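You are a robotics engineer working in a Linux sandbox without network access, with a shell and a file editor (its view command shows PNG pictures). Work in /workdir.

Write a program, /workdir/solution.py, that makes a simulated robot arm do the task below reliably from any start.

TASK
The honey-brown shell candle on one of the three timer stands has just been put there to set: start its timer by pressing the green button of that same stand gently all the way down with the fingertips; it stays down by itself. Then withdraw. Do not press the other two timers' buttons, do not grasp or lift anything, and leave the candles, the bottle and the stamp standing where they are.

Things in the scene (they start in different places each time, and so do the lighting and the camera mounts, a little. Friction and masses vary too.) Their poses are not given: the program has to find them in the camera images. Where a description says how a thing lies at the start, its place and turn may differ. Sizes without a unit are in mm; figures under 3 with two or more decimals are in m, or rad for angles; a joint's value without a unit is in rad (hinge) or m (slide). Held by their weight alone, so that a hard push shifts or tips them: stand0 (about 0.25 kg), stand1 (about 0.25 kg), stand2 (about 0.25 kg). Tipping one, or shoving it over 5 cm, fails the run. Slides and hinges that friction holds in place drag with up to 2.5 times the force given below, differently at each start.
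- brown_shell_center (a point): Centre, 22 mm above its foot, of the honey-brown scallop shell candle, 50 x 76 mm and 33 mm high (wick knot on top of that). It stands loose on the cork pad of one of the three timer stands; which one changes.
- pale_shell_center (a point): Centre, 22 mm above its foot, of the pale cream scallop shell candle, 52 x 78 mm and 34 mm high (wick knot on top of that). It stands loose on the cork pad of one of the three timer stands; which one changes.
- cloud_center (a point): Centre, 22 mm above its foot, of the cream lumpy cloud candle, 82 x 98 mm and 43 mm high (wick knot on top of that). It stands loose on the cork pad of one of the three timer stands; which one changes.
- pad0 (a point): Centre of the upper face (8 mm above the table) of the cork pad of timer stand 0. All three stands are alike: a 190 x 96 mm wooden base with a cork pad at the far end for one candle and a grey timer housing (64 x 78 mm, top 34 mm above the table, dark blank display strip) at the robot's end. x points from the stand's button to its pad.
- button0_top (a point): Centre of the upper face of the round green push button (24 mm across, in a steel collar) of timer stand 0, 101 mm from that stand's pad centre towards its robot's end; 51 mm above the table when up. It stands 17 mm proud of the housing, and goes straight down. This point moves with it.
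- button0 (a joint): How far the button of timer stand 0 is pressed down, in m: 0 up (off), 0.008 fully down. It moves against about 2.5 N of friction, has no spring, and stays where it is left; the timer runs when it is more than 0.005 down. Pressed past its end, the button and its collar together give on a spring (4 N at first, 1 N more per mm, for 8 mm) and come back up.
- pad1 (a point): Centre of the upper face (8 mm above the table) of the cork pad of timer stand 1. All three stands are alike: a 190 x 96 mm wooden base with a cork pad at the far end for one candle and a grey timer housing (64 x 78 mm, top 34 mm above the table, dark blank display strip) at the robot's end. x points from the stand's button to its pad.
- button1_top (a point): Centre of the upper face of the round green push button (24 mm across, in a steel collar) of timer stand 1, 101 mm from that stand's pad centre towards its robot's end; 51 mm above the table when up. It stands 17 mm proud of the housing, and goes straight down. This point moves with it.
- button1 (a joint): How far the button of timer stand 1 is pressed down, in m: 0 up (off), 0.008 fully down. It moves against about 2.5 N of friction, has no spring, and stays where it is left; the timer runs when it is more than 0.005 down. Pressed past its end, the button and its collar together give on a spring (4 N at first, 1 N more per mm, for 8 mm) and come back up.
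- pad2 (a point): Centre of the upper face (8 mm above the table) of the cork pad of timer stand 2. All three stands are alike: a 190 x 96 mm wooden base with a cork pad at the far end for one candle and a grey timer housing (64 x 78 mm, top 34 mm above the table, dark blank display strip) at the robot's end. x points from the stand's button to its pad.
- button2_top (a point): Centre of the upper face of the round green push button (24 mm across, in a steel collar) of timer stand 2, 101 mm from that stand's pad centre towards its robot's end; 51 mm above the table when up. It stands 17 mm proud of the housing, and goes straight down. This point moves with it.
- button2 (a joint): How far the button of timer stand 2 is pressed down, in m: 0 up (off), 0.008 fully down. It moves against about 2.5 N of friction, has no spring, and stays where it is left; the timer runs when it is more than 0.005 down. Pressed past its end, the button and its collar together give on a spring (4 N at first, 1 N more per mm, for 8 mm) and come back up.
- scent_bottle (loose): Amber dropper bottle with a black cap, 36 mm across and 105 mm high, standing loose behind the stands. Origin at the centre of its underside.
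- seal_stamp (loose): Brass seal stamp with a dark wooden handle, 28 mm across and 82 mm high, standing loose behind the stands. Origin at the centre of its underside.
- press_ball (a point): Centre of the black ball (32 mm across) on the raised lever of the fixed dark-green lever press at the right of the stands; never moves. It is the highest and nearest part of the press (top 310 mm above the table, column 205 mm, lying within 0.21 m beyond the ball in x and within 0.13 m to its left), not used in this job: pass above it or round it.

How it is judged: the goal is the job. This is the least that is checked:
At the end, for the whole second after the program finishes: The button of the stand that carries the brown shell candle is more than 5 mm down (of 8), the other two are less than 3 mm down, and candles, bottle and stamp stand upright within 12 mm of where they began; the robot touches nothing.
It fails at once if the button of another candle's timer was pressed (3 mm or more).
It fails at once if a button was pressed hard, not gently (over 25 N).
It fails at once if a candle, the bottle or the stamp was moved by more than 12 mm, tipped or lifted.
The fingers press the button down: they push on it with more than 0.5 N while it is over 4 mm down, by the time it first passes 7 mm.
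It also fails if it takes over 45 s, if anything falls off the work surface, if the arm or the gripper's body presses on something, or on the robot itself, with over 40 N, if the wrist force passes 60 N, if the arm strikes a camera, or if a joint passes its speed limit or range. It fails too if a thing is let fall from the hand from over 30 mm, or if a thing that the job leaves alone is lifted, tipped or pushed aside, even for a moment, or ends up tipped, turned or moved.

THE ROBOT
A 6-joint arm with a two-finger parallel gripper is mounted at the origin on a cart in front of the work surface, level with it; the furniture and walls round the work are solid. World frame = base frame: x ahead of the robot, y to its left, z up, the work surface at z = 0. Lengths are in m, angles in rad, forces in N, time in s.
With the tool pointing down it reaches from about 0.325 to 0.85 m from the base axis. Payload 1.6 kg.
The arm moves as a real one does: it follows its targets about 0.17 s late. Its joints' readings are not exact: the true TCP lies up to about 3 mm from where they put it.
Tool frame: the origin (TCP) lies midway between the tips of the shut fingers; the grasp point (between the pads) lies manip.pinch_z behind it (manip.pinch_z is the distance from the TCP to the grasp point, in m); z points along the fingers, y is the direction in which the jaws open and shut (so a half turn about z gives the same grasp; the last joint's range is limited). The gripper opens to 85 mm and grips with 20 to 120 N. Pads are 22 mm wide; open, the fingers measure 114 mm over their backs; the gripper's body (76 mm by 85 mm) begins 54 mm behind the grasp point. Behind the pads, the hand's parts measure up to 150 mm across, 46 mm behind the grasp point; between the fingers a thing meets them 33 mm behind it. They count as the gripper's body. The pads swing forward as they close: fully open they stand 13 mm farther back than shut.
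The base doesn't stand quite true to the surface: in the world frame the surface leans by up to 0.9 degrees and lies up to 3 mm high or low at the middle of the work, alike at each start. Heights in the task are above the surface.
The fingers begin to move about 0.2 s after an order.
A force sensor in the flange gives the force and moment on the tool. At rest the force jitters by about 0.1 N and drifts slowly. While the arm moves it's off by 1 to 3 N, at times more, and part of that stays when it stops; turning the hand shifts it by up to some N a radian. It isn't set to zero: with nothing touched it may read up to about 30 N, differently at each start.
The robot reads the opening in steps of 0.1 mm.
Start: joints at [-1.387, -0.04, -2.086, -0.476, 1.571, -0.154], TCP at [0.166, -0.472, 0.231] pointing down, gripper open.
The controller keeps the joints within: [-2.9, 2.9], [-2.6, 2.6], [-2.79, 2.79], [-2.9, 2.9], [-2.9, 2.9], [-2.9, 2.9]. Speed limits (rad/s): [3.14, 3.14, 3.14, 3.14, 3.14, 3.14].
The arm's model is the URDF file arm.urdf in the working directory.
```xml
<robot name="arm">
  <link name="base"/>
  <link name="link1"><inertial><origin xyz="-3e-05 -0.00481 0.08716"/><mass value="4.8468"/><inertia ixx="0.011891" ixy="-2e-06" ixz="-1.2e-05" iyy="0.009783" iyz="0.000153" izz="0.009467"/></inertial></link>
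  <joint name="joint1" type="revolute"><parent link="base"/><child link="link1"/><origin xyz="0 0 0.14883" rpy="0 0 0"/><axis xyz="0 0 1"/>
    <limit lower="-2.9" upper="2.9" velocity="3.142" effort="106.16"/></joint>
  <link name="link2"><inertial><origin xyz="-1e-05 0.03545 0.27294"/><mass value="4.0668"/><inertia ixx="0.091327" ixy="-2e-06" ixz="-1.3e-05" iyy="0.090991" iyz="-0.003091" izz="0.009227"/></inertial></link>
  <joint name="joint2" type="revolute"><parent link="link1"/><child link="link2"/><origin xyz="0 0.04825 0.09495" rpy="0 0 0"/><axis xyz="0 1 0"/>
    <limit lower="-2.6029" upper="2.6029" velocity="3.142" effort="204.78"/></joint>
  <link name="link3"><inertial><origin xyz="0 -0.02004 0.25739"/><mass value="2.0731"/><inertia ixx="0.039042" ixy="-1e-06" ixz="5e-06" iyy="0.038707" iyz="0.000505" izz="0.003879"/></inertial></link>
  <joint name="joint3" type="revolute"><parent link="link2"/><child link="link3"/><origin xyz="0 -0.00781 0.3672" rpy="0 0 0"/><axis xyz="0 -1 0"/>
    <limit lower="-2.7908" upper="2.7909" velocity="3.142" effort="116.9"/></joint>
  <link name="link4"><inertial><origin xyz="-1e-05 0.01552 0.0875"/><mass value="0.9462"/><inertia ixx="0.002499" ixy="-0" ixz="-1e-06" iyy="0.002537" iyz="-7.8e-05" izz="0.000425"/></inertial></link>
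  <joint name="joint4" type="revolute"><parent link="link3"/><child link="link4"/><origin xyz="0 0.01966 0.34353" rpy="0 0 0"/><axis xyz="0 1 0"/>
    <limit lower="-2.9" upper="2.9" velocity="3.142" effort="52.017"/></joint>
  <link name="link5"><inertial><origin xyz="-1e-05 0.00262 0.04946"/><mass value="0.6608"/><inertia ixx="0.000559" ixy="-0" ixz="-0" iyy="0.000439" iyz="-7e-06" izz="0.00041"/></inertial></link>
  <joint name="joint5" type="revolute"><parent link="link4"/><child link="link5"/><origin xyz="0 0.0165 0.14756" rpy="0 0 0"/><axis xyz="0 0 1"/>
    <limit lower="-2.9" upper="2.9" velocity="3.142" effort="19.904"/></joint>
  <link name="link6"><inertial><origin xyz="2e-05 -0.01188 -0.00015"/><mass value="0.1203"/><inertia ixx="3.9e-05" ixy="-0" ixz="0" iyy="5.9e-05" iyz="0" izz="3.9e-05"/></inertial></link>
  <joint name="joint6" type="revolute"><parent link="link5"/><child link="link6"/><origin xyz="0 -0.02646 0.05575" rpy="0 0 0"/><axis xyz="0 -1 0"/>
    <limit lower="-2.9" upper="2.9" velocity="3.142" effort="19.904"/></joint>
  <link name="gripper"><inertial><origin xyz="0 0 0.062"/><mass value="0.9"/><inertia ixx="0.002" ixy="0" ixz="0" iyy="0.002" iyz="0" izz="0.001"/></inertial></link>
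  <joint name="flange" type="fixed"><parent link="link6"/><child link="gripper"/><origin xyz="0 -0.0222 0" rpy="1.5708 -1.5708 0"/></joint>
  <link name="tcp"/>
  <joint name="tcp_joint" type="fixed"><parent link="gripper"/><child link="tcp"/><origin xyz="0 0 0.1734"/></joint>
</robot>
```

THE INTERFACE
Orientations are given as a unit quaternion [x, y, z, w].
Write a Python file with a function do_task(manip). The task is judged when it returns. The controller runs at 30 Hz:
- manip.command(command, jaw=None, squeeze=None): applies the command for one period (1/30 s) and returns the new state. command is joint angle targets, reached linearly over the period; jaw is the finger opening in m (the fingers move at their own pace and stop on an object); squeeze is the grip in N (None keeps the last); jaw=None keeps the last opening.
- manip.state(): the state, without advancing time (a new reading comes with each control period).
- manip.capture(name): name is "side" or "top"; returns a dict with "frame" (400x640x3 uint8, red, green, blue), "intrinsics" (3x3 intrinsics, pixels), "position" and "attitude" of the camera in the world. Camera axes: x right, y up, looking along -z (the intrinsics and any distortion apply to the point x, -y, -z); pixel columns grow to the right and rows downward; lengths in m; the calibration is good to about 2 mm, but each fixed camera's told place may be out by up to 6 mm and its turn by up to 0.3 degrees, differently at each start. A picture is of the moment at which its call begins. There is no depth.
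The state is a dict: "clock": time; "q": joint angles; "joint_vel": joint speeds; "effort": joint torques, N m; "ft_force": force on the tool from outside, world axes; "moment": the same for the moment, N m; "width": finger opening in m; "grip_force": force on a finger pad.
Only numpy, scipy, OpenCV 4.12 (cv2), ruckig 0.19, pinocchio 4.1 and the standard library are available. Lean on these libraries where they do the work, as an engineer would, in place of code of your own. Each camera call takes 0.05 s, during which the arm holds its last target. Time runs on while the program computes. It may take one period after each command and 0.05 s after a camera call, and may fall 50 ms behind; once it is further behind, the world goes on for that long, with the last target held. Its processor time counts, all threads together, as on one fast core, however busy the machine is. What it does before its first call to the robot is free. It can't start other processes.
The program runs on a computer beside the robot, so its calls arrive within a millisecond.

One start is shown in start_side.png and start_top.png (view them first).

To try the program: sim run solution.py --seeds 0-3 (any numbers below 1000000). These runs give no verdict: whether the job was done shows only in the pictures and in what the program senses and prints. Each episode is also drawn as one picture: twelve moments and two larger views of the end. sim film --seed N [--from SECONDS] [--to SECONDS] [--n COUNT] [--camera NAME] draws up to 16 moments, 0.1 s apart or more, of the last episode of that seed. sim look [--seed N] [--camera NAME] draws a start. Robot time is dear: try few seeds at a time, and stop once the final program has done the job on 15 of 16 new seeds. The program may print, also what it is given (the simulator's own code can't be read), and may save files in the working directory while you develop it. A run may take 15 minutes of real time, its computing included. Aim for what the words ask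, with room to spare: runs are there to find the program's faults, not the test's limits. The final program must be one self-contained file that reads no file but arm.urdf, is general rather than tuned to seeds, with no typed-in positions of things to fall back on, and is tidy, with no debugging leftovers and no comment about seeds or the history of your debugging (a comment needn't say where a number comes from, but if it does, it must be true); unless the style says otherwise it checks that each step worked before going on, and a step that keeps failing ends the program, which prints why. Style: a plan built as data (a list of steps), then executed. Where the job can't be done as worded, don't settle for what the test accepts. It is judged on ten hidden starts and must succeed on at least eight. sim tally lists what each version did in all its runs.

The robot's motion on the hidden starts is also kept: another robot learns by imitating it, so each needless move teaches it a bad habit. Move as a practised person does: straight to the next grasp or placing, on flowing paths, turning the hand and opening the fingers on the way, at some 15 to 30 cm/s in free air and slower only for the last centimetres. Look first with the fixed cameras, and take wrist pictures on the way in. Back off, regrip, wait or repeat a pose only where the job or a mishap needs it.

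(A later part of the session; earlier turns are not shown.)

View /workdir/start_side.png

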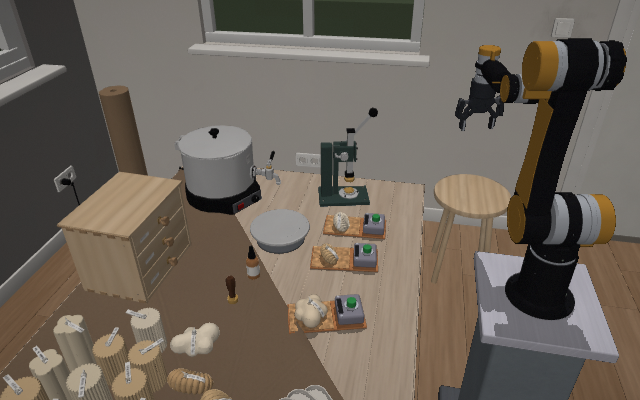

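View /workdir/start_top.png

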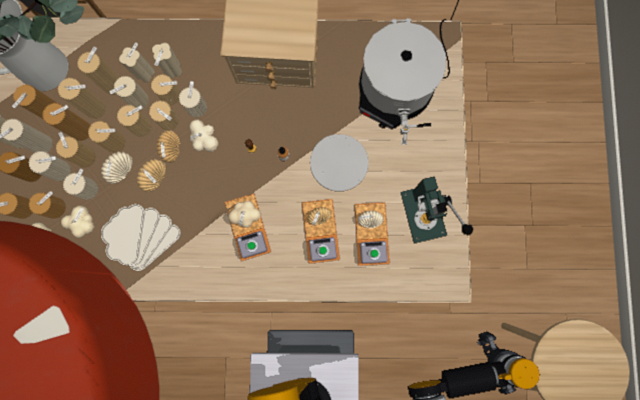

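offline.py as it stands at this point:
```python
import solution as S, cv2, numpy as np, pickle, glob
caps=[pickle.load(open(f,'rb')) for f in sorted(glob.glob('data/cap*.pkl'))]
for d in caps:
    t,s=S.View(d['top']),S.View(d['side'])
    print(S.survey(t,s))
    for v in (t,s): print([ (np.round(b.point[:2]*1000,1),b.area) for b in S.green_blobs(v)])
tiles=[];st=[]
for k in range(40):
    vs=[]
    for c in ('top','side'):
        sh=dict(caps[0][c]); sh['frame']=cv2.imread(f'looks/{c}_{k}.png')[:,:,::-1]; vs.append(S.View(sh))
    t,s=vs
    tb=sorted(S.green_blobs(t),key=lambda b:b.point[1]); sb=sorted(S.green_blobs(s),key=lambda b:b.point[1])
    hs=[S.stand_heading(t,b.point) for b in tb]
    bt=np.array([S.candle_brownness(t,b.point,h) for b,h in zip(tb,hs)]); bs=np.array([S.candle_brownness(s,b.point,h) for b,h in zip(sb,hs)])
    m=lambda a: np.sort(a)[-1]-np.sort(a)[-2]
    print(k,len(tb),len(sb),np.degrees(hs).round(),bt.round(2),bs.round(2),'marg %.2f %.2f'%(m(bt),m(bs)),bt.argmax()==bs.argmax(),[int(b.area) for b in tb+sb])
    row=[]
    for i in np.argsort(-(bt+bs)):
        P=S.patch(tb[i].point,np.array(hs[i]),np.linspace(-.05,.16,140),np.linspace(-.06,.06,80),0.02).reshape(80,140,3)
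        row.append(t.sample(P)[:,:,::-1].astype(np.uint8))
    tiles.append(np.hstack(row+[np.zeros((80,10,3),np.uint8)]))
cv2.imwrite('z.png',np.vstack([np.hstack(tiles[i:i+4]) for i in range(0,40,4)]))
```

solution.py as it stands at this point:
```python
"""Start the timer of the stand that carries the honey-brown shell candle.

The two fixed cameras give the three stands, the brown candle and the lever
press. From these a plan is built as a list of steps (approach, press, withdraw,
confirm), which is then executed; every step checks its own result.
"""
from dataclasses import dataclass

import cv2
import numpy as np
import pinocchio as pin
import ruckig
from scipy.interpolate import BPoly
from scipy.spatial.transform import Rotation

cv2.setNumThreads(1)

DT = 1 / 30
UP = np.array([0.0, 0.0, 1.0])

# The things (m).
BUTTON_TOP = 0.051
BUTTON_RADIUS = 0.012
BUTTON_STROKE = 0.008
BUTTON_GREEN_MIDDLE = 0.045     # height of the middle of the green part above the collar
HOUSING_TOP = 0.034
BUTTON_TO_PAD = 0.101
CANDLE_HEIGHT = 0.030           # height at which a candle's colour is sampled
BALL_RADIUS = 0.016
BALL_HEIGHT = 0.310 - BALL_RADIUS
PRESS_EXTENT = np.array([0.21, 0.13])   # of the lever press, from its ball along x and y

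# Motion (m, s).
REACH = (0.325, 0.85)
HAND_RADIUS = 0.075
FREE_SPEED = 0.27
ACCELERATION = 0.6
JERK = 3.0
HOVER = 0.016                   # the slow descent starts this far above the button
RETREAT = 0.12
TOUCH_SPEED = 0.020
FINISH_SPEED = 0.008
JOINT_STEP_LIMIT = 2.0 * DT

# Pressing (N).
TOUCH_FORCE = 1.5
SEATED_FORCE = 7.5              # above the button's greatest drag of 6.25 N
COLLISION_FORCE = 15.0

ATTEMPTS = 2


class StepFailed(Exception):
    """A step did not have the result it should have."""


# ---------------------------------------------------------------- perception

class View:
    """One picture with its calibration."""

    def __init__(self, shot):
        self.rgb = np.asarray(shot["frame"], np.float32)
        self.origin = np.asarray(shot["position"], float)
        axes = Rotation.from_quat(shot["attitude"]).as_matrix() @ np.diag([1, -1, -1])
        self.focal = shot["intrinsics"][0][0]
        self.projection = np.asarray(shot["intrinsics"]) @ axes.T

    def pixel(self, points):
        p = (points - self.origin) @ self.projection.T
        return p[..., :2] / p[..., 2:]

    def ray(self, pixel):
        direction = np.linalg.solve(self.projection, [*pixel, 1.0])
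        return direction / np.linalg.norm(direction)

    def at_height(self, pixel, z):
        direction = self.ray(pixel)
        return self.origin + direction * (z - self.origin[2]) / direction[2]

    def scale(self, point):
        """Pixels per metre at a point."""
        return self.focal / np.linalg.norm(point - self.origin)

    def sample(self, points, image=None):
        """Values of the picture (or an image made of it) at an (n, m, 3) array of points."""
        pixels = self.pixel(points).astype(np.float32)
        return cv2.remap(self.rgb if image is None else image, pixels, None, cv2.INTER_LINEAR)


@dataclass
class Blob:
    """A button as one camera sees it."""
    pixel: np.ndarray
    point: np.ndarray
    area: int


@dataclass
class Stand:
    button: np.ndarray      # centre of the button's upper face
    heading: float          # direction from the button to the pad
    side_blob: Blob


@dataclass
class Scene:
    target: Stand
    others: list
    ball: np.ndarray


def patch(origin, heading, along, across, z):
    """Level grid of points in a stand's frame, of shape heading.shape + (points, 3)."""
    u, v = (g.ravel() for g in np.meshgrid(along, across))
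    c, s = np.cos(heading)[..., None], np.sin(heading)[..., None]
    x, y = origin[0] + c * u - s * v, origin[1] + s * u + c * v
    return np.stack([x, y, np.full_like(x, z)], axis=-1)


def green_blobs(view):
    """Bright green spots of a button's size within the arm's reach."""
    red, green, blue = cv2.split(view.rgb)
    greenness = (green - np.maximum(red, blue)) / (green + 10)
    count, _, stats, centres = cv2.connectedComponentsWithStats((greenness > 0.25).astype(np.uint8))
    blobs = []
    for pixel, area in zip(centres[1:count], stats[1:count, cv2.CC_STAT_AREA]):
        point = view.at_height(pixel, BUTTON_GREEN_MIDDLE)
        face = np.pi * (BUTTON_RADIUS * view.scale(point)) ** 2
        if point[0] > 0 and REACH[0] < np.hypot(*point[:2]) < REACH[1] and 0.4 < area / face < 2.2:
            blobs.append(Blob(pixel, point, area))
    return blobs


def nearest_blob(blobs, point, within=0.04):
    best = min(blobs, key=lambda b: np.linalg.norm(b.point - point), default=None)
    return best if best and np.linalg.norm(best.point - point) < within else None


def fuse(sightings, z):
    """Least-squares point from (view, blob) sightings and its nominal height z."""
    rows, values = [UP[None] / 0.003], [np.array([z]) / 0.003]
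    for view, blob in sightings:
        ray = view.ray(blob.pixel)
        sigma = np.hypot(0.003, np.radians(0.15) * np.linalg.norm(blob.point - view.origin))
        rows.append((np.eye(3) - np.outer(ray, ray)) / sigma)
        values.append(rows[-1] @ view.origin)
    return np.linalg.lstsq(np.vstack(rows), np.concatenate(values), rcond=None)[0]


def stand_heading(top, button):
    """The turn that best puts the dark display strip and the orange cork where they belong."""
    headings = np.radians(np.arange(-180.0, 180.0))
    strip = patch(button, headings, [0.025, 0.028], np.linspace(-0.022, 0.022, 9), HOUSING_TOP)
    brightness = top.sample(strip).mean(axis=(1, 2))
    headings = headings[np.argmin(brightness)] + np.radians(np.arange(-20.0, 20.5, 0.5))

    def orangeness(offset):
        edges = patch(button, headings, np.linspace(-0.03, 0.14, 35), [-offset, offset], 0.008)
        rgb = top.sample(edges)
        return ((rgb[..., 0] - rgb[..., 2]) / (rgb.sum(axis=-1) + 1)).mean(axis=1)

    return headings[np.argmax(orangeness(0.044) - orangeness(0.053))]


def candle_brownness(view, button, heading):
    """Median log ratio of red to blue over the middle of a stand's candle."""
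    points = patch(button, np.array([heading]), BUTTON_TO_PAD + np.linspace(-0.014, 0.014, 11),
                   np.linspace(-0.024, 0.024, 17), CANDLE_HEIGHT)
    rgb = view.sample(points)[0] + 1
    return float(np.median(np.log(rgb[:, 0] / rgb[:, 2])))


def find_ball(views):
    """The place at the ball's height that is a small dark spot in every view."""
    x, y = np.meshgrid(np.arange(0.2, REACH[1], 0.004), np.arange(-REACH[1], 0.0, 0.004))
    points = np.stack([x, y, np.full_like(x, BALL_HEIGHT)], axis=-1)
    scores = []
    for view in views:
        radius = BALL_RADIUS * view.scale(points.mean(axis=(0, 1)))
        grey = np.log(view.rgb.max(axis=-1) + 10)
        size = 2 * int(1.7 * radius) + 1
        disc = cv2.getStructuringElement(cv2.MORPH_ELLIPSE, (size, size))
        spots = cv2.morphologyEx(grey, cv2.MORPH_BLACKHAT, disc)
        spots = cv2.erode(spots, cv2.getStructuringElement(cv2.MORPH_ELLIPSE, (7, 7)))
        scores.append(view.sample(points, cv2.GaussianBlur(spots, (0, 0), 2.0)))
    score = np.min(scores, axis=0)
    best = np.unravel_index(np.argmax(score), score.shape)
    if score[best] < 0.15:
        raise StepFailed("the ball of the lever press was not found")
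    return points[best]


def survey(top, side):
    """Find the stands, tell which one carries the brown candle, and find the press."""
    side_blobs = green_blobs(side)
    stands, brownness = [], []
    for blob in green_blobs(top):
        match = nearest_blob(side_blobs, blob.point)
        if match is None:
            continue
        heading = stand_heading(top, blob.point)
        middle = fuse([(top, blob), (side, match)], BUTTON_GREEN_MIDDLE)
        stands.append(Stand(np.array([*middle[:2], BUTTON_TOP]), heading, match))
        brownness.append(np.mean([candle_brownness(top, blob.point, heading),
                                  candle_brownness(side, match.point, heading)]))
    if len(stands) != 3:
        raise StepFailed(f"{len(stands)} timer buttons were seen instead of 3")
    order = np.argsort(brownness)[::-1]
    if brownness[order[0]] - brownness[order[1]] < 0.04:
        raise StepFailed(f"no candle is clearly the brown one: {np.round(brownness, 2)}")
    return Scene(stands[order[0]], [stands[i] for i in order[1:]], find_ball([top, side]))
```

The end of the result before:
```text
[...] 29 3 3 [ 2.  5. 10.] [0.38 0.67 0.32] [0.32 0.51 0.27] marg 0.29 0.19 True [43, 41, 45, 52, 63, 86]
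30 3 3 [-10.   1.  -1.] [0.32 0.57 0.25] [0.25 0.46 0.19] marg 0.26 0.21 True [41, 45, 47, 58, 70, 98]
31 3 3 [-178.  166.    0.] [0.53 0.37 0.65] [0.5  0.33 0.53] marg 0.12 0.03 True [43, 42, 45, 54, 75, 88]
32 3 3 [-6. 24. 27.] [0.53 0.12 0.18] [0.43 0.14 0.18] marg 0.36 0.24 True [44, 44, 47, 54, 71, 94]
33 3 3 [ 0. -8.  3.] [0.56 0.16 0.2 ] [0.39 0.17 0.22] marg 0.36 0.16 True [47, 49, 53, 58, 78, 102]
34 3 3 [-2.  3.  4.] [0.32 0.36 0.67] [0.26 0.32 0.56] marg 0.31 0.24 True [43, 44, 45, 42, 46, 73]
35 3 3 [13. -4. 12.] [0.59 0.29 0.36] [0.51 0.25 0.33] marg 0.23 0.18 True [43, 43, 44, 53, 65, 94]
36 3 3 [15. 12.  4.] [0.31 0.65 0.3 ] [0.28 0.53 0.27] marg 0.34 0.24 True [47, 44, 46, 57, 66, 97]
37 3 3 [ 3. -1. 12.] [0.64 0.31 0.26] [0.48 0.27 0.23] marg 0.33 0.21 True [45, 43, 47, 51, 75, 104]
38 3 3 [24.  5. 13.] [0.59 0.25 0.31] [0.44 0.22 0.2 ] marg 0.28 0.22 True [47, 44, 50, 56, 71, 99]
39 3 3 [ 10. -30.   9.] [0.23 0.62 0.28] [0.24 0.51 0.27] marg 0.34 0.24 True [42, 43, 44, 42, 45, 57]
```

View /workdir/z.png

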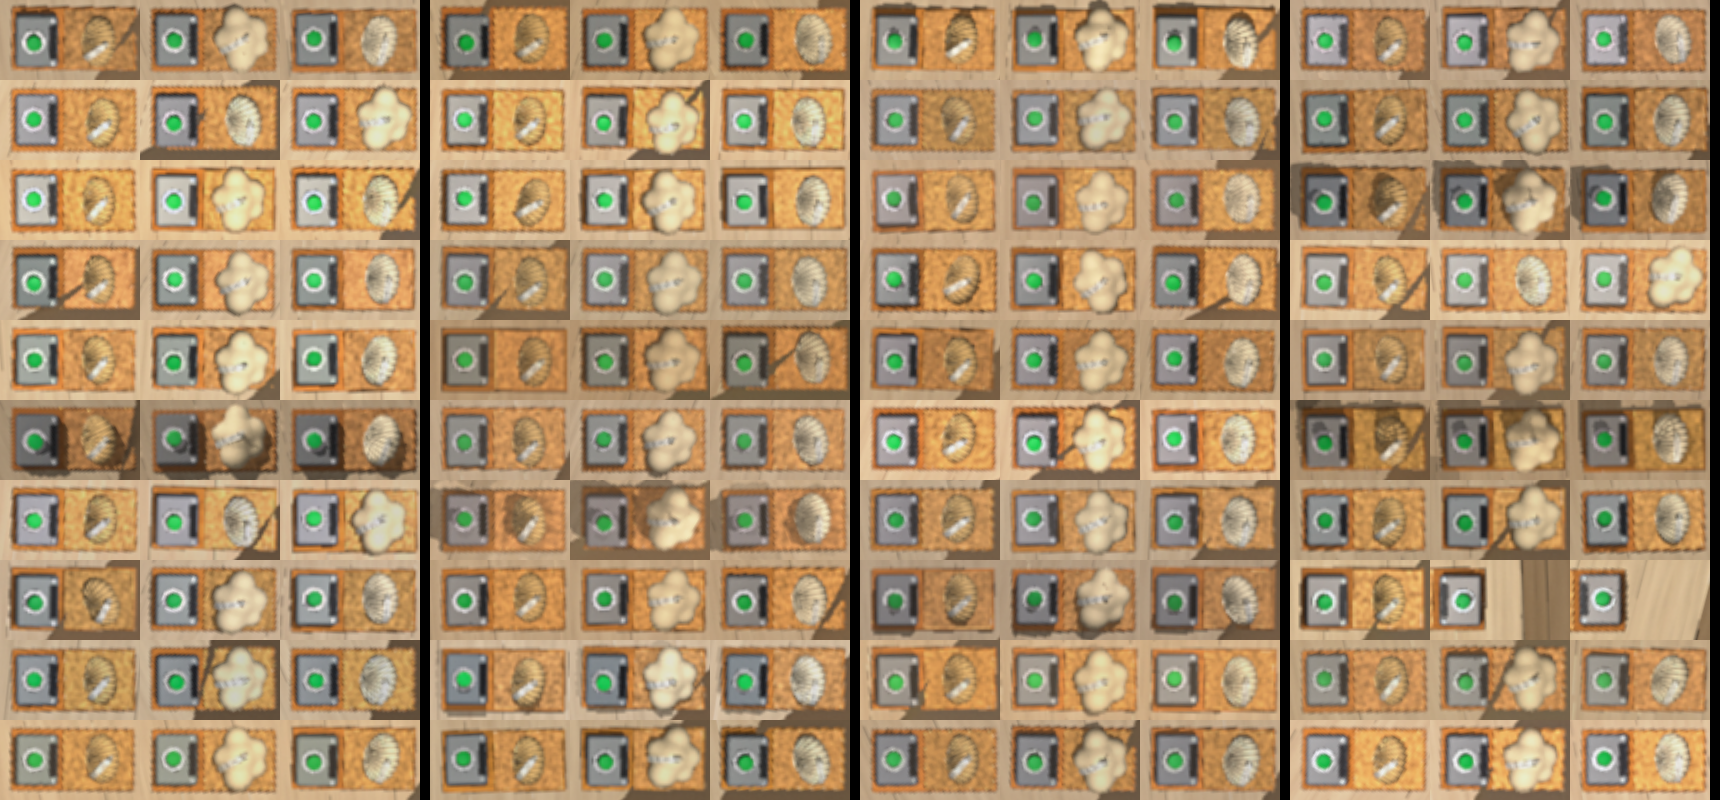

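```bash
cd /workdir; python3 -c "
import cv2,numpy as np
t=[cv2.resize(cv2.imread(f'looks/side_{s}.png')[80:370,260:420],None,fx=2.5,fy=2.5,interpolation=cv2.INTER_CUBIC) for s in (10,7,39,34,20)]
cv2.imwrite('z.png',np.hstack(t))
"
```

View /workdir/z.png

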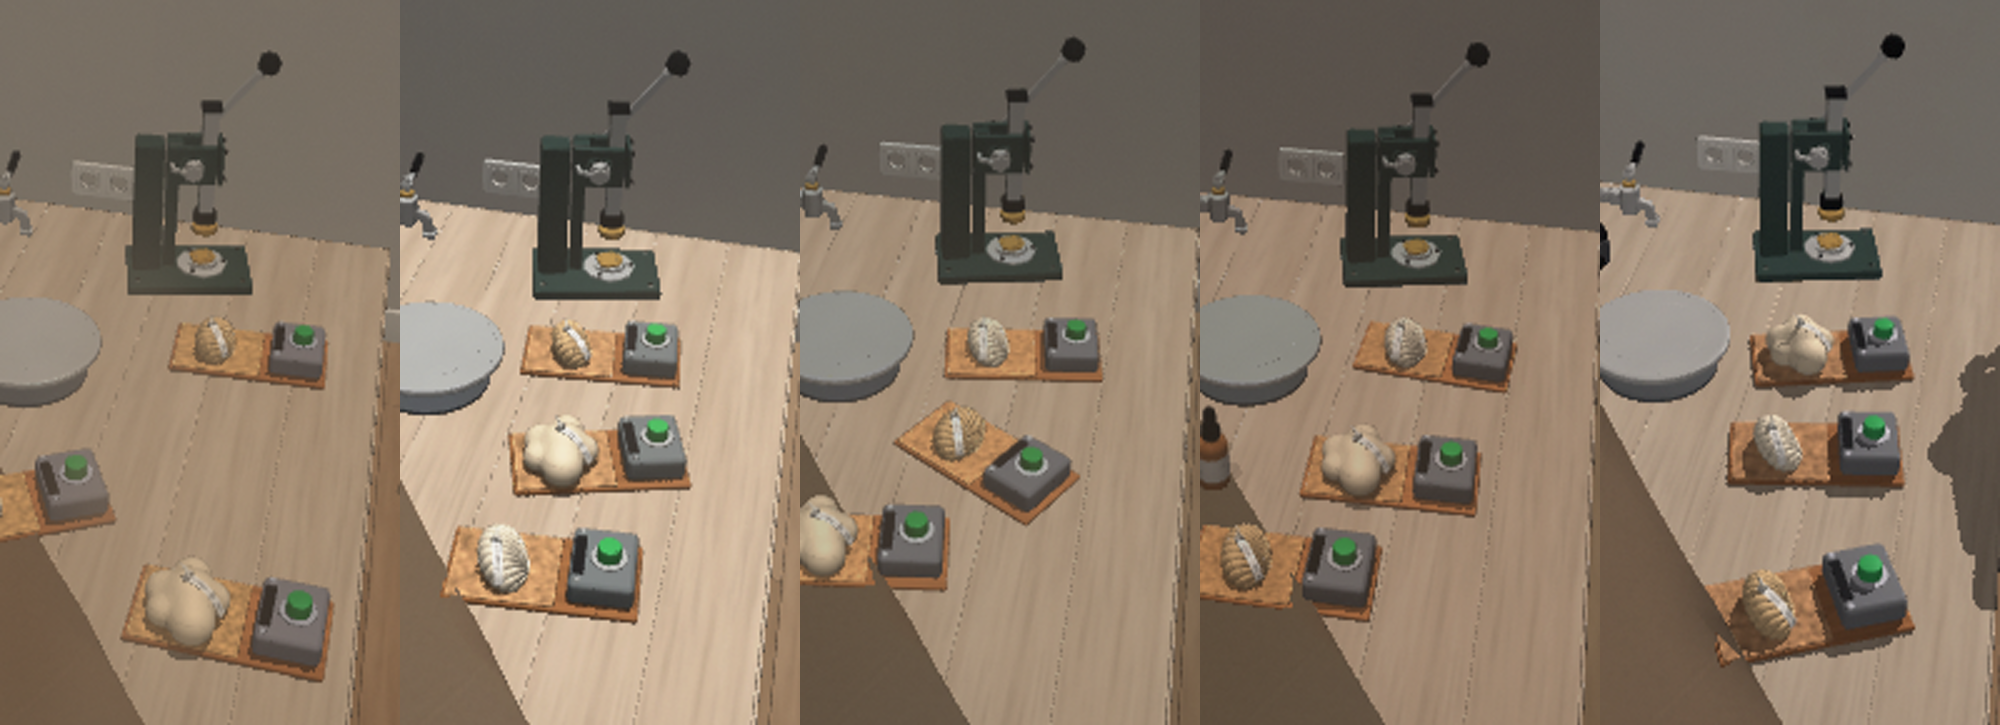

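```bash
cd /workdir; python3 - <<'E'
s=open('solution.py').read()
a=s.index('def green_blobs'); b=s.index('def nearest_blob')
s=s[:a]+'''def green_blobs(view):
    """Green spots of a button's size within the arm's reach, the greenest first."""
    red, green, blue = cv2.split(view.rgb)
    greenness = (green - (red + blue) / 2) / (green + 30) * (green > np.maximum(red, blue))
    peak = cv2.dilate(greenness, np.ones((15, 15), np.uint8))
    mask = (peak > 0.15) & (greenness > 0.4 * peak)
    count, _, stats, centres = cv2.connectedComponentsWithStats(mask.astype(np.uint8))
    blobs = []
    for pixel, area in zip(centres[1:count], stats[1:count, cv2.CC_STAT_AREA]):
        point = view.at_height(pixel, BUTTON_GREEN_MIDDLE)
        face = np.pi * (BUTTON_RADIUS * view.scale(point)) ** 2
        if point[0] > 0 and REACH[0] < np.hypot(*point[:2]) < REACH[1] and 0.4 < area / face < 2.2:
            blobs.append(Blob(pixel, point, area, peak[round(pixel[1]), round(pixel[0])]))
    return sorted(blobs, key=lambda blob: -blob.greenness)


'''+s[b:]
s=s.replace("    area: int\n","    area: int\n    greenness: float\n")
s=s.replace("headings = np.radians(np.arange(-180.0, 180.0))","headings = np.radians(np.arange(-75.0, 76.0))     # the housing is at the robot's end")
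a=s.index('def find_ball'); b=s.index('def survey')
s=s[:a]+'''def find_ball(views):
    """The place at the ball's height that is a lone dark spot in every view."""
    x, y = np.meshgrid(np.arange(*REACH, 0.004), np.arange(-REACH[1], 0.0, 0.004))
    points = np.stack([x, y, np.full_like(x, BALL_HEIGHT)], axis=-1)
    scores = []
    for view in views:
        radius = round(1.6 * BALL_RADIUS * view.scale(points.mean(axis=(0, 1))))
        ring = cv2.circle(np.zeros((2 * radius + 1,) * 2, np.uint8), (radius, radius), radius, 1)
        grey = cv2.blur(np.log(view.rgb.max(axis=-1) + 10), (5, 5))
        contrast = np.maximum(cv2.erode(grey, ring) - grey, 0)
        scores.append(view.sample(points, cv2.GaussianBlur(contrast, (0, 0), 2.5)))
    score = np.sqrt(np.prod(scores, axis=0))
    best = np.unravel_index(np.argmax(score), score.shape)
    if score[best] < 0.08:
        raise StepFailed("the ball of the lever press was not found")
    return points[best]


'''+s[b:]
s=s.replace("for blob in green_blobs(top):","for blob in green_blobs(top)[:3]:")
s=s.replace("< 0.04:\n        raise StepFailed(f\"no candle","< 0.08:\n        raise StepFailed(f\"no candle")
open('solution.py','w').write(s)
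E
cat > ballt.py <<'E'
import solution as S, cv2, numpy as np, pickle, glob
caps=[pickle.load(open(f,'rb')) for f in sorted(glob.glob('data/cap*.pkl'))]
for k in range(40):
    out=[]
    for c in ('top','side'):
        sh=dict(caps[0][c]); sh['frame']=cv2.imread(f'looks/{c}_{k}.png')[:,:,::-1]; view=S.View(sh)
        x, y = np.meshgrid(np.arange(*S.REACH, 0.004), np.arange(-S.REACH[1], 0.0, 0.004))
        points = np.stack([x, y, np.full_like(x, S.BALL_HEIGHT)], axis=-1)
        radius = round(1.6 * S.BALL_RADIUS * view.scale(points.mean(axis=(0, 1))))
        ring = cv2.circle(np.zeros((2 * radius + 1,) * 2, np.uint8), (radius, radius), radius, 1)
        grey = cv2.blur(np.log(view.rgb.max(axis=-1) + 10), (5, 5))
        contrast = np.maximum(cv2.erode(grey, ring) - grey, 0)
        sc=view.sample(points, cv2.GaussianBlur(contrast, (0, 0), 2.5)); b=np.unravel_index(sc.argmax(),sc.shape)
        far=np.linalg.norm(points-points[b],axis=-1)>.08
        out+=[points[b][:2].round(2),'%.2f/%.2f'%(sc[b],sc[far].max()),[round(float(b.greenness),2) for b in S.green_blobs(view)]]
    print(k,*out)
E
python3 offline.py | cut -c1-900; python3 ballt.py
```

```text
Scene(target=Stand(button=array([0.40456613, 0.27480038, 0.051     ]), heading=np.float64(0.10471975511965978), side_blob=Blob(pixel=array([361.96396396, 336.54054054]), point=array([0.40158268, 0.27668945, 0.045     ]), area=np.int32(111), greenness=np.float32(0.4745223))), others=[Stand(button=array([0.45094601, 0.05976878, 0.051     ]), heading=np.float64(0.34033920413889424), side_blob=Blob(pixel=array([354.35064935, 269.44155844]), point=array([0.44780203, 0.06465647, 0.045     ]), area=np.int32(77), greenness=np.float32(0.47741935))), Stand(button=array([ 0.44509159, -0.16147752,  0.051     ]), heading=np.float64(0.07853981633974483), side_blob=Blob(pixel=array([366.36206897, 219.74137931]), point=array([ 0.44210291, -0.15444926,  0.045     ]), area=np.int32(58), greenness=np.float32(0.4745223)))], ball=array([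 0.497, -0.418,  0.294]))
[(array([ 448.1, -163.7]), np.int32(46)), (array([409. , 273.4]), np.int32(46)), (array([454.7,  57.5]), np.int32(45)), (array([ 623.1, -301.5]), np.int32(78))]
[(array([447.8,  64.7]), np.int32(77)), (array([ 442.1, -154.4]), np.int32(58)), (array([401.6, 276.7]), np.int32(111))]
Scene(target=Stand(button=array([0.5399501 , 0.27022801, 0.051     ]), heading=np.float64(0.22689280275926285), side_blob=Blob(pixel=array([302.41346154, 319.5       ]), point=array([0.54179301, 0.2634151 , 0.045     ]), area=np.int32(104), greenness=np.float32(0.49117646))), others=[Stand(button=array([ 0.42985878, -0.04153444,  0.051     ]), heading=np.float64(-0.3316125578789226), side_blob=Blob(pixel=array([363.55223881, 239.55223881]), point=array([ 0.43147446, -0.05146629,  0.045     ]), area=np.int32(67), greenness=np.float32(0.49408284))), Stand(button=array([0.56189382, 0.09273024, 0.051     ]), heading=np.float64(0.4276056667386107), side_blob=Blob(pixel=array([308.08860759, 266.12658228]), point=array([0.56390634, 0.08495461, 0.045     ]), area=np.int32(79), greenness=np.float32(0.49117646)))], ball=array([ 0.493, -0.414,  0.294]))
[(array([538.6, 275.4]), np.int32(48)), (array([560.7,  96.7]), np.int32(47)), (array([428.4, -37.5]), np.int32(48))]
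[(array([431.5, -51.5]), np.int32(67)), (array([563.9,  85. ]), np.int32(79)), (array([541.8, 263.4]), np.int32(104))]
0 4 3 [-55.   4.  20.   6.] [0.34 0.27 0.32 0.63] [0.28 0.27 0.51] marg 0.29 0.23 False [78, 46, 45, 46, 58, 77, 111]
0 [ 0.5  -0.42] 1.03/0.28 [0.64, 0.62, 0.62, 0.16] [ 0.49 -0.41] 0.58/0.40 [0.48, 0.48, 0.48]
1 [ 0.53 -0.4 ] 1.10/0.29 [0.67, 0.66, 0.65] [ 0.51 -0.44] 0.62/0.41 [0.49, 0.49, 0.49]
2 [ 0.53 -0.41] 1.07/0.28 [0.62, 0.6, 0.6] [ 0.48 -0.43] 0.66/0.46 [0.48, 0.48, 0.48]
3 [ 0.52 -0.41] 1.06/0.26 [0.62, 0.62, 0.61] [ 0.47 -0.47] 0.52/0.36 [0.49, 0.49, 0.49]
4 [ 0.5 -0.4] 1.09/0.28 [0.65, 0.64, 0.64, 0.15] [ 0.46 -0.37] 0.35/0.27 [0.44, 0.44, 0.43]
5 [ 0.51 -0.4 ] 1.09/0.26 [0.65, 0.61, 0.61, 0.15] [ 0.5  -0.49] 0.55/0.39 [0.51, 0.51, 0.51]
6 [ 0.51 -0.39] 0.49/0.14 [0.53, 0.52, 0.51] [ 0.49 -0.49] 0.62/0.43 [0.49, 0.49, 0.49]
7 [ 0.53 -0.39] 1.09/0.31 [0.62, 0.62, 0.61] [ 0.47 -0.41] 0.27/0.22 [0.49, 0.45, 0.45]
8 [ 0.51 -0.4 ] 1.04/0.24 [0.66, 0.66, 0.64] [ 0.48 -0.48] 0.32/0.24 [0.44, 0.44, 0.44]
9 [ 0.51 -0.41] 1.11/0.27 [0.63, 0.62, 0.61, 0.16] [ 0.46 -0.46] 0.33/0.26 [0.45, 0.44, 0.44]
10 [ 0.52 -0.38] 0.82/0.28 [0.51, 0.51, 0.5] [ 0.49 -0.41] 0.30/0.21 [0.39, 0.39, 0.3]
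11 [ 0.49 -0.41] 1.06/0.25 [0.66, 0.64, 0.63] [ 0.47 -0.43] 0.38/0.26 [0.41, 0.4, 0.4]
12 [ 0.5  -0.39] 1.09/0.31 [0.63, 0.59, 0.58] [ 0.47 -0.42] 0.54/0.36 [0.5, 0.5, 0.5]
13 [ 0.53 -0.41] 0.57/0.17 [0.54, 0.52, 0.51] [ 0.47 -0.43] 0.55/0.36 [0.49, 0.49, 0.49]
14 [ 0.51 -0.41] 1.03/0.25 [0.66, 0.65, 0.63] [ 0.47 -0.4 ] 0.59/0.39 [0.49, 0.49, 0.49]
15 [ 0.51 -0.41] 0.48/0.14 [0.54, 0.51, 0.51] [ 0.48 -0.42] 0.59/0.42 [0.5, 0.5, 0.49]
16 [ 0.52 -0.41] 1.09/0.24 [0.65, 0.65, 0.64] [ 0.51 -0.48] 0.57/0.39 [0.49, 0.49, 0.49]
17 [ 0.53 -0.41] 0.54/0.18 [0.56, 0.55, 0.54] [ 0.51 -0.5 ] 0.63/0.43 [0.5, 0.5, 0.49]
18 [ 0.52 -0.41] 1.07/0.20 [0.65, 0.65, 0.65] [ 0.49 -0.48] 0.55/0.39 [0.5, 0.5, 0.49]
19 [ 0.51 -0.4 ] 1.05/0.24 [0.51, 0.51, 0.5] [ 0.48 -0.41] 0.61/0.39 [0.48, 0.47, 0.47]
20 [ 0.52 -0.39] 0.35/0.21 [0.64, 0.63, 0.56] [ 0.46 -0.47] 0.57/0.37 [0.47, 0.47, 0.46]
21 [ 0.49 -0.39] 1.09/0.24 [0.52, 0.48, 0.48, 0.15] [ 0.5 -0.4] 0.57/0.36 [0.48, 0.48, 0.48]
22 [ 0.49 -0.4 ] 1.12/0.33 [0.65, 0.64, 0.64, 0.16, 0.15] [ 0.5  -0.42] 0.30/0.22 [0.42, 0.42, 0.42]
23 [ 0.51 -0.38] 1.05/0.28 [0.65, 0.65, 0.65] [ 0.5  -0.39] 0.69/0.48 [0.49, 0.49, 0.48]
24 [ 0.52 -0.42] 0.60/0.30 [0.62, 0.62, 0.61, 0.15] [ 0.49 -0.42] 0.58/0.40 [0.5, 0.5, 0.5]
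25 [ 0.51 -0.39] 0.52/0.18 [0.55, 0.53, 0.52] [ 0.51 -0.5 ] 0.35/0.28 [0.43, 0.42, 0.42]
26 [ 0.51 -0.4 ] 0.61/0.15 [0.58, 0.57, 0.55] [ 0.48 -0.43] 0.56/0.39 [0.48, 0.48, 0.48]
27 [ 0.51 -0.38] 1.11/0.25 [0.64, 0.62, 0.61] [ 0.47 -0.47] 0.60/0.37 [0.48, 0.48, 0.48]
28 [ 0.52 -0.39] 1.11/0.27 [0.59, 0.57, 0.57] [ 0.48 -0.45] 0.60/0.40 [0.47, 0.47, 0.47]
29 [ 0.49 -0.41] 1.10/0.28 [0.63, 0.63, 0.62] [ 0.47 -0.47] 0.33/0.25 [0.4, 0.4, 0.4]
30 [ 0.52 -0.41] 1.09/0.23 [0.56, 0.53, 0.52, 0.15] [ 0.48 -0.42] 0.61/0.40 [0.44, 0.43, 0.42]
31 [ 0.51 -0.39] 1.11/0.28 [0.59, 0.58, 0.58] [ 0.49 -0.37] 0.55/0.37 [0.49, 0.49, 0.48]
32 [ 0.51 -0.39] 1.11/0.24 [0.67, 0.67, 0.64, 0.17] [ 0.49 -0.49] 0.37/0.26 [0.44, 0.44, 0.44]
33 [ 0.49 -0.41] 1.13/0.29 [0.65, 0.65, 0.64, 0.16] [ 0.49 -0.45] 0.31/0.23 [0.41, 0.41, 0.41]
34 [ 0.53 -0.41] 0.46/0.15 [0.53, 0.5, 0.5] [ 0.48 -0.44] 0.31/0.24 [0.43, 0.42, 0.42]
35 [ 0.51 -0.4 ] 0.50/0.14 [0.47, 0.47, 0.47] [ 0.47 -0.43] 0.62/0.43 [0.48, 0.48, 0.48]
36 [ 0.5  -0.42] 0.55/0.15 [0.58, 0.56, 0.56] [ 0.47 -0.45] 0.37/0.29 [0.44, 0.44, 0.43]
37 [ 0.49 -0.41] 1.11/0.28 [0.64, 0.62, 0.62] [ 0.45 -0.37] 0.33/0.25 [0.42, 0.41, 0.41]
38 [ 0.5  -0.41] 0.57/0.14 [0.55, 0.55, 0.55] [ 0.51 -0.47] 0.57/0.37 [0.5, 0.49, 0.49]
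39 [ 0.53 -0.41] 1.08/0.29 [0.66, 0.65, 0.65, 0.16] [ 0.49 -0.46] 0.28/0.22 [0.41, 0.4, 0.4]
Traceback (most recent call last):
  File "/workdir/offline.py", line 19, in <module>
    for i in np.argsort(-(bt+bs)):
                          ~~^~~
ValueError: operands could not be broadcast together with shapes (4,) (3,)
```

```bash
cd /workdir; sed -i 's/peak > 0.15/peak > 0.2/' solution.py; cat >> solution.py <<'E'


# -------------------------------------------------------------------- motion

class Arm:
    """Moves the fingertips along paths, pointing down, with the fingers shut."""

    def __init__(self, manip):
        self.model = pin.buildModelFromUrdf("arm.urdf")
        self.data = self.model.createData()
        self.tcp = self.model.getFrameId("tcp")
        self.manip = manip
        self.state = manip.state()
        self.q = np.array(self.state["q"])
        pose = self.pose(self.q)
        self.target = pose.translation
        # The hand turns with the base, so the wrist need not.
        self.twist = np.arctan2(pose.rotation[1, 0], pose.rotation[0, 0]) - self.azimuth(self.target)

    @staticmethod
    def azimuth(point):
        return np.arctan2(point[1], point[0])

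    def pose(self, q):
        pin.framesForwardKinematics(self.model, self.data, q)
        return self.data.oMf[self.tcp].copy()

    @property
    def position(self):
        return self.pose(np.array(self.state["q"])).translation

    @property
    def force(self):
        return np.array(self.state["ft_force"])

    def solve(self, point):
        goal = pin.rpy.rpyToMatrix(np.pi, 0.0, self.azimuth(point) + self.twist)
        q = self.q.copy()
        for _ in range(10):
            pose = self.pose(q)
            error = np.r_[point - pose.translation, pin.log3(goal @ pose.rotation.T)]
            if np.linalg.norm(error) < 1e-6:
                return q
            jacobian = pin.computeFrameJacobian(self.model, self.data, q, self.tcp,
                                                pin.LOCAL_WORLD_ALIGNED)
            q += np.linalg.lstsq(jacobian, error, rcond=None)[0]
        raise StepFailed(f"{np.round(point, 3)} is out of reach")

    def go(self, point):
        """Command the fingertips to a point for one period."""
        q = self.solve(point)
        within = np.all((self.model.lowerPositionLimit < q) & (q < self.model.upperPositionLimit))
        if not within or np.abs(q - self.q).max() > JOINT_STEP_LIMIT:
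            raise StepFailed("the path would pass a joint's range or speed limit")
        self.q, self.target = q, np.array(point)
        self.state = self.manip.command(q, jaw=0.0, squeeze=40.0)

    def follow(self, path, end_speed):
        """Run along a polyline with a smooth speed profile, stopping at a collision."""
        distance = np.r_[0.0, np.cumsum(np.linalg.norm(np.diff(path, axis=0), axis=1))]
        request, profile = ruckig.InputParameter(1), ruckig.Trajectory(1)
        request.current_position, request.target_position = [0.0], [distance[-1]]
        request.target_velocity, request.max_velocity = [end_speed], [FREE_SPEED]
        request.max_acceleration, request.max_jerk = [ACCELERATION], [JERK]
        ruckig.Ruckig(1).calculate(request, profile)
        usual = self.force
        for time in np.linspace(0.0, profile.duration, int(profile.duration / DT) + 2)[1:]:
            along = profile.at_time(time)[0][0]
            self.go(np.array([np.interp(along, distance, axis) for axis in path.T]))
            if np.linalg.norm(self.force - usual) > COLLISION_FORCE:
                raise StepFailed("the hand ran into something")
            usual += 0.1 * (self.force - usual)


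def approach_path(start, goal, ball):
    """The least bent curve that clears the lever press and comes straight down on the goal."""
    low, high = ball[:2] - BALL_RADIUS, ball[:2] + PRESS_EXTENT
    above = np.array([*goal[:2], start[2]])
    sideways = np.cross(above - start, UP)
    sideways /= np.linalg.norm(sideways)
    for bend in sorted(np.linspace(-0.4, 0.4, 41), key=abs):
        controls = [start, (start + above) / 2 + bend * sideways, above, (above + goal) / 2, goal]
        path = BPoly(np.array(controls)[:, None], [0, 1])(np.linspace(0, 1, 400))
        clearance = np.linalg.norm(path[:, :2] - np.clip(path[:, :2], low, high), axis=1)
        radius = np.linalg.norm(path[:, :2], axis=1)
        if (clearance.min() >= min(HAND_RADIUS + 0.04, clearance[-1] - 0.005)
                and radius.min() >= min(REACH[0] + 0.04, radius[-1] - 0.005)):
            return path
    raise StepFailed("there is no clear way round the lever press")


# --------------------------------------------------------------------- steps

def approach(arm, path):
    """Sweep to just above the button, shutting the fingers, and arrive still descending."""
    arm.follow(path, TOUCH_SPEED)
    if arm.state["width"] > 0.003:
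        raise StepFailed("the fingers did not shut")


def move_to(arm, point, end_speed=0.0):
    arm.follow(np.array([arm.target, point]), end_speed)


def press(arm, button):
    """Descend until the button has run its stroke and pushes back from its end stop."""
    unloaded, touch_height = [arm.force[2]], None
    while True:
        arm.go(arm.target - UP * DT * (TOUCH_SPEED if touch_height is None else FINISH_SPEED))
        height = arm.position[2]
        load = arm.force[2] - np.median(unloaded[-8:])
        if touch_height is None:
            if load > TOUCH_FORCE:
                touch_height = height
            elif height < button[2] - 0.014:
                raise StepFailed("the fingertips did not meet the button")
            else:
                unloaded.append(arm.force[2])
            continue
        travel = touch_height - height
        if load > SEATED_FORCE and travel > BUTTON_STROKE or travel > BUTTON_STROKE + 0.005:
            print(f"pressed {travel * 1000:.1f} mm to {load:.1f} N")
            return
        if load > 12.0:
            raise StepFailed(f"the fingertips were stopped after {travel * 1000:.1f} mm")


def withdraw(arm, point):
    """Rise clear of the button and let the arm catch up."""
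    move_to(arm, point)
    for _ in range(15):
        if np.linalg.norm(arm.position - point) < 0.005:
            return
        arm.go(point)
    raise StepFailed("the hand did not rise")


def confirm(arm, stand):
    """See from the side that the button stayed down: its green middle sinks by half its travel."""
    side = View(arm.manip.capture("side"))
    before = stand.side_blob
    after = nearest_blob(green_blobs(side), before.point)
    if after is None:
        raise StepFailed("the button is no longer in sight")
    per_metre = (side.pixel(before.point - 0.001 * UP) - before.pixel) / 0.001
    depth = 2 * (after.pixel - before.pixel) @ per_metre / (per_metre @ per_metre)
    print(f"the button is seen {depth * 1000:.1f} mm down")
    if depth < BUTTON_STROKE / 2:
        raise StepFailed("the button did not stay down")


# ---------------------------------------------------------------------- plan

@dataclass
class Step:
    name: str
    action: Callable
    arguments: tuple
    recovery: tuple = ()    # steps that lead to a second try; without any, a failure is final


def make_plan(start, scene):
    button = scene.target.button
    hover, clear = button + HOVER * UP, button + RETREAT * UP
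    lift = Step("lift off", withdraw, (hover,))
    descend = Step("descend", move_to, (hover, TOUCH_SPEED))
    push = Step("press", press, (button,), recovery=(lift,))
    rise = Step("withdraw", withdraw, (clear,))
    return [
        Step("approach", approach, (approach_path(start, hover, scene.ball),)),
        push,
        rise,
        Step("confirm", confirm, (scene.target,), recovery=(descend, push, rise)),
    ]


def execute(arm, steps):
    for step in steps:
        try:
            step.action(arm, *step.arguments)
        except StepFailed as failure:
            if not step.recovery:
                raise StepFailed(f"{step.name}: {failure}") from None
            print(f"{step.name}: {failure}; trying once more")
            execute(arm, [*step.recovery, replace(step, recovery=())])


def do_task(manip):
    arm = Arm(manip)
    try:
        scene = survey(View(manip.capture("top")), View(manip.capture("side")))
        execute(arm, make_plan(arm.target, scene))
    except StepFailed as failure:
        print(f"stopped: {failure}")
        if arm.target[2] < BUTTON_TOP + RETREAT - 0.01:
            move_to(arm, np.array([*arm.target[:2], BUTTON_TOP + RETREAT]))
    else:
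        print("the brown shell candle's timer is running")
E
sed -i 's/^from dataclasses import dataclass/from dataclasses import dataclass, replace\nfrom typing import Callable/; /^ATTEMPTS/,+1d' solution.py
cat > wrap.txt <<'E'

_do = do_task
def do_task(manip):
    import pickle, time
    log=dict(states=[],caps=[],cmd=[])
    class M:
        def state(s): return manip.state()
        def command(s,q,**k):
            r=manip.command(q,**k); log['states'].append(r); log['cmd'].append(np.array(q)); return r
        def capture(s,n):
            r=manip.capture(n); log['caps'].append(r); return r
    _do(M())
    name=f"data/run_{log['caps'][0]['position'][0]:.6f}.pkl"
    print(name)
    pickle.dump(log,open(name,'wb'))
E
cat > mock.py <<'E'
import solution as S, numpy as np, pickle, glob, time
d=pickle.load(open(sorted(glob.glob('data/cap*.pkl'))[0],'rb'))
class M:
    def __init__(s): s.Q=[]; s.st=dict(d['state'])
    def state(s): return s.st
    def command(s,q,**k): s.Q.append(q); s.st=dict(s.st,q=q,width=0); return s.st
t=time.process_time(); sc=S.survey(S.View(d['top']),S.View(d['side'])); print('survey',time.process_time()-t)
for g in [(.38,.3),(.38,0.05),(.38,-.19),(.55,-.19),(.62,.05),(.6,.3),(.45,-.16)]:
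    m=M(); a=S.Arm(m); p=S.approach_path(a.target,np.array([*g,.067]),sc.ball); S.approach(a,p); Q=np.array(m.Q)
    h=np.linalg.norm(p[:,:2]-g,axis=1)
    print(g,len(Q)/30,np.abs(np.diff(Q,axis=0)).max(0).round(3)*30,Q[-1].round(2),'ball',np.linalg.norm(p[:,:2]-sc.ball[:2],axis=1).min().round(3),'r',np.hypot(*p[:,:2].T).min().round(3),'z@5cm',p[h>.05,2].min().round(3))
E
python3 mock.py
```

```text
survey 0.07428277999999988
(0.38, 0.3) 3.966666666666667 [0.72 0.75 0.3  0.84 0.   0.06] [ 0.51  0.32 -2.34 -1.08  1.57 -0.16] ball 0.245 r 0.369 z@5cm 0.164
(0.38, 0.05) 3.066666666666667 [0.72 0.96 0.33 1.26 0.   0.06] [-0.07  0.12 -2.64 -1.19  1.57 -0.2 ] ball 0.248 r 0.366 z@5cm 0.175
(0.38, -0.19) 2.3 [0.6  0.84 0.33 1.14 0.   0.03] [-0.64  0.21 -2.52 -1.15  1.57 -0.18] ball 0.231 r 0.417 z@5cm 0.191
(0.55, -0.19) 2.8666666666666667 [0.69 0.78 0.45 0.63 0.   0.06] [-0.46  0.49 -2.03 -0.95  1.57 -0.13] ball 0.225 r 0.39 z@5cm 0.175
(0.62, 0.05) 3.466666666666667 [0.63 0.63 0.36 0.57 0.   0.03] [-0.04  0.56 -1.89 -0.88  1.57 -0.12] ball 0.215 r 0.434 z@5cm 0.17
(0.6, 0.3) 4.166666666666667 [0.72 0.66 0.54 0.45 0.   0.06] [ 0.35  0.65 -1.72 -0.8   1.57 -0.11] ball 0.263 r 0.375 z@5cm 0.163
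(0.45, -0.16) 2.533333333333333 [0.63 0.78 0.3  0.93 0.   0.03] [-0.5   0.3  -2.36 -1.09  1.57 -0.16] ball 0.224 r 0.424 z@5cm 0.185
```

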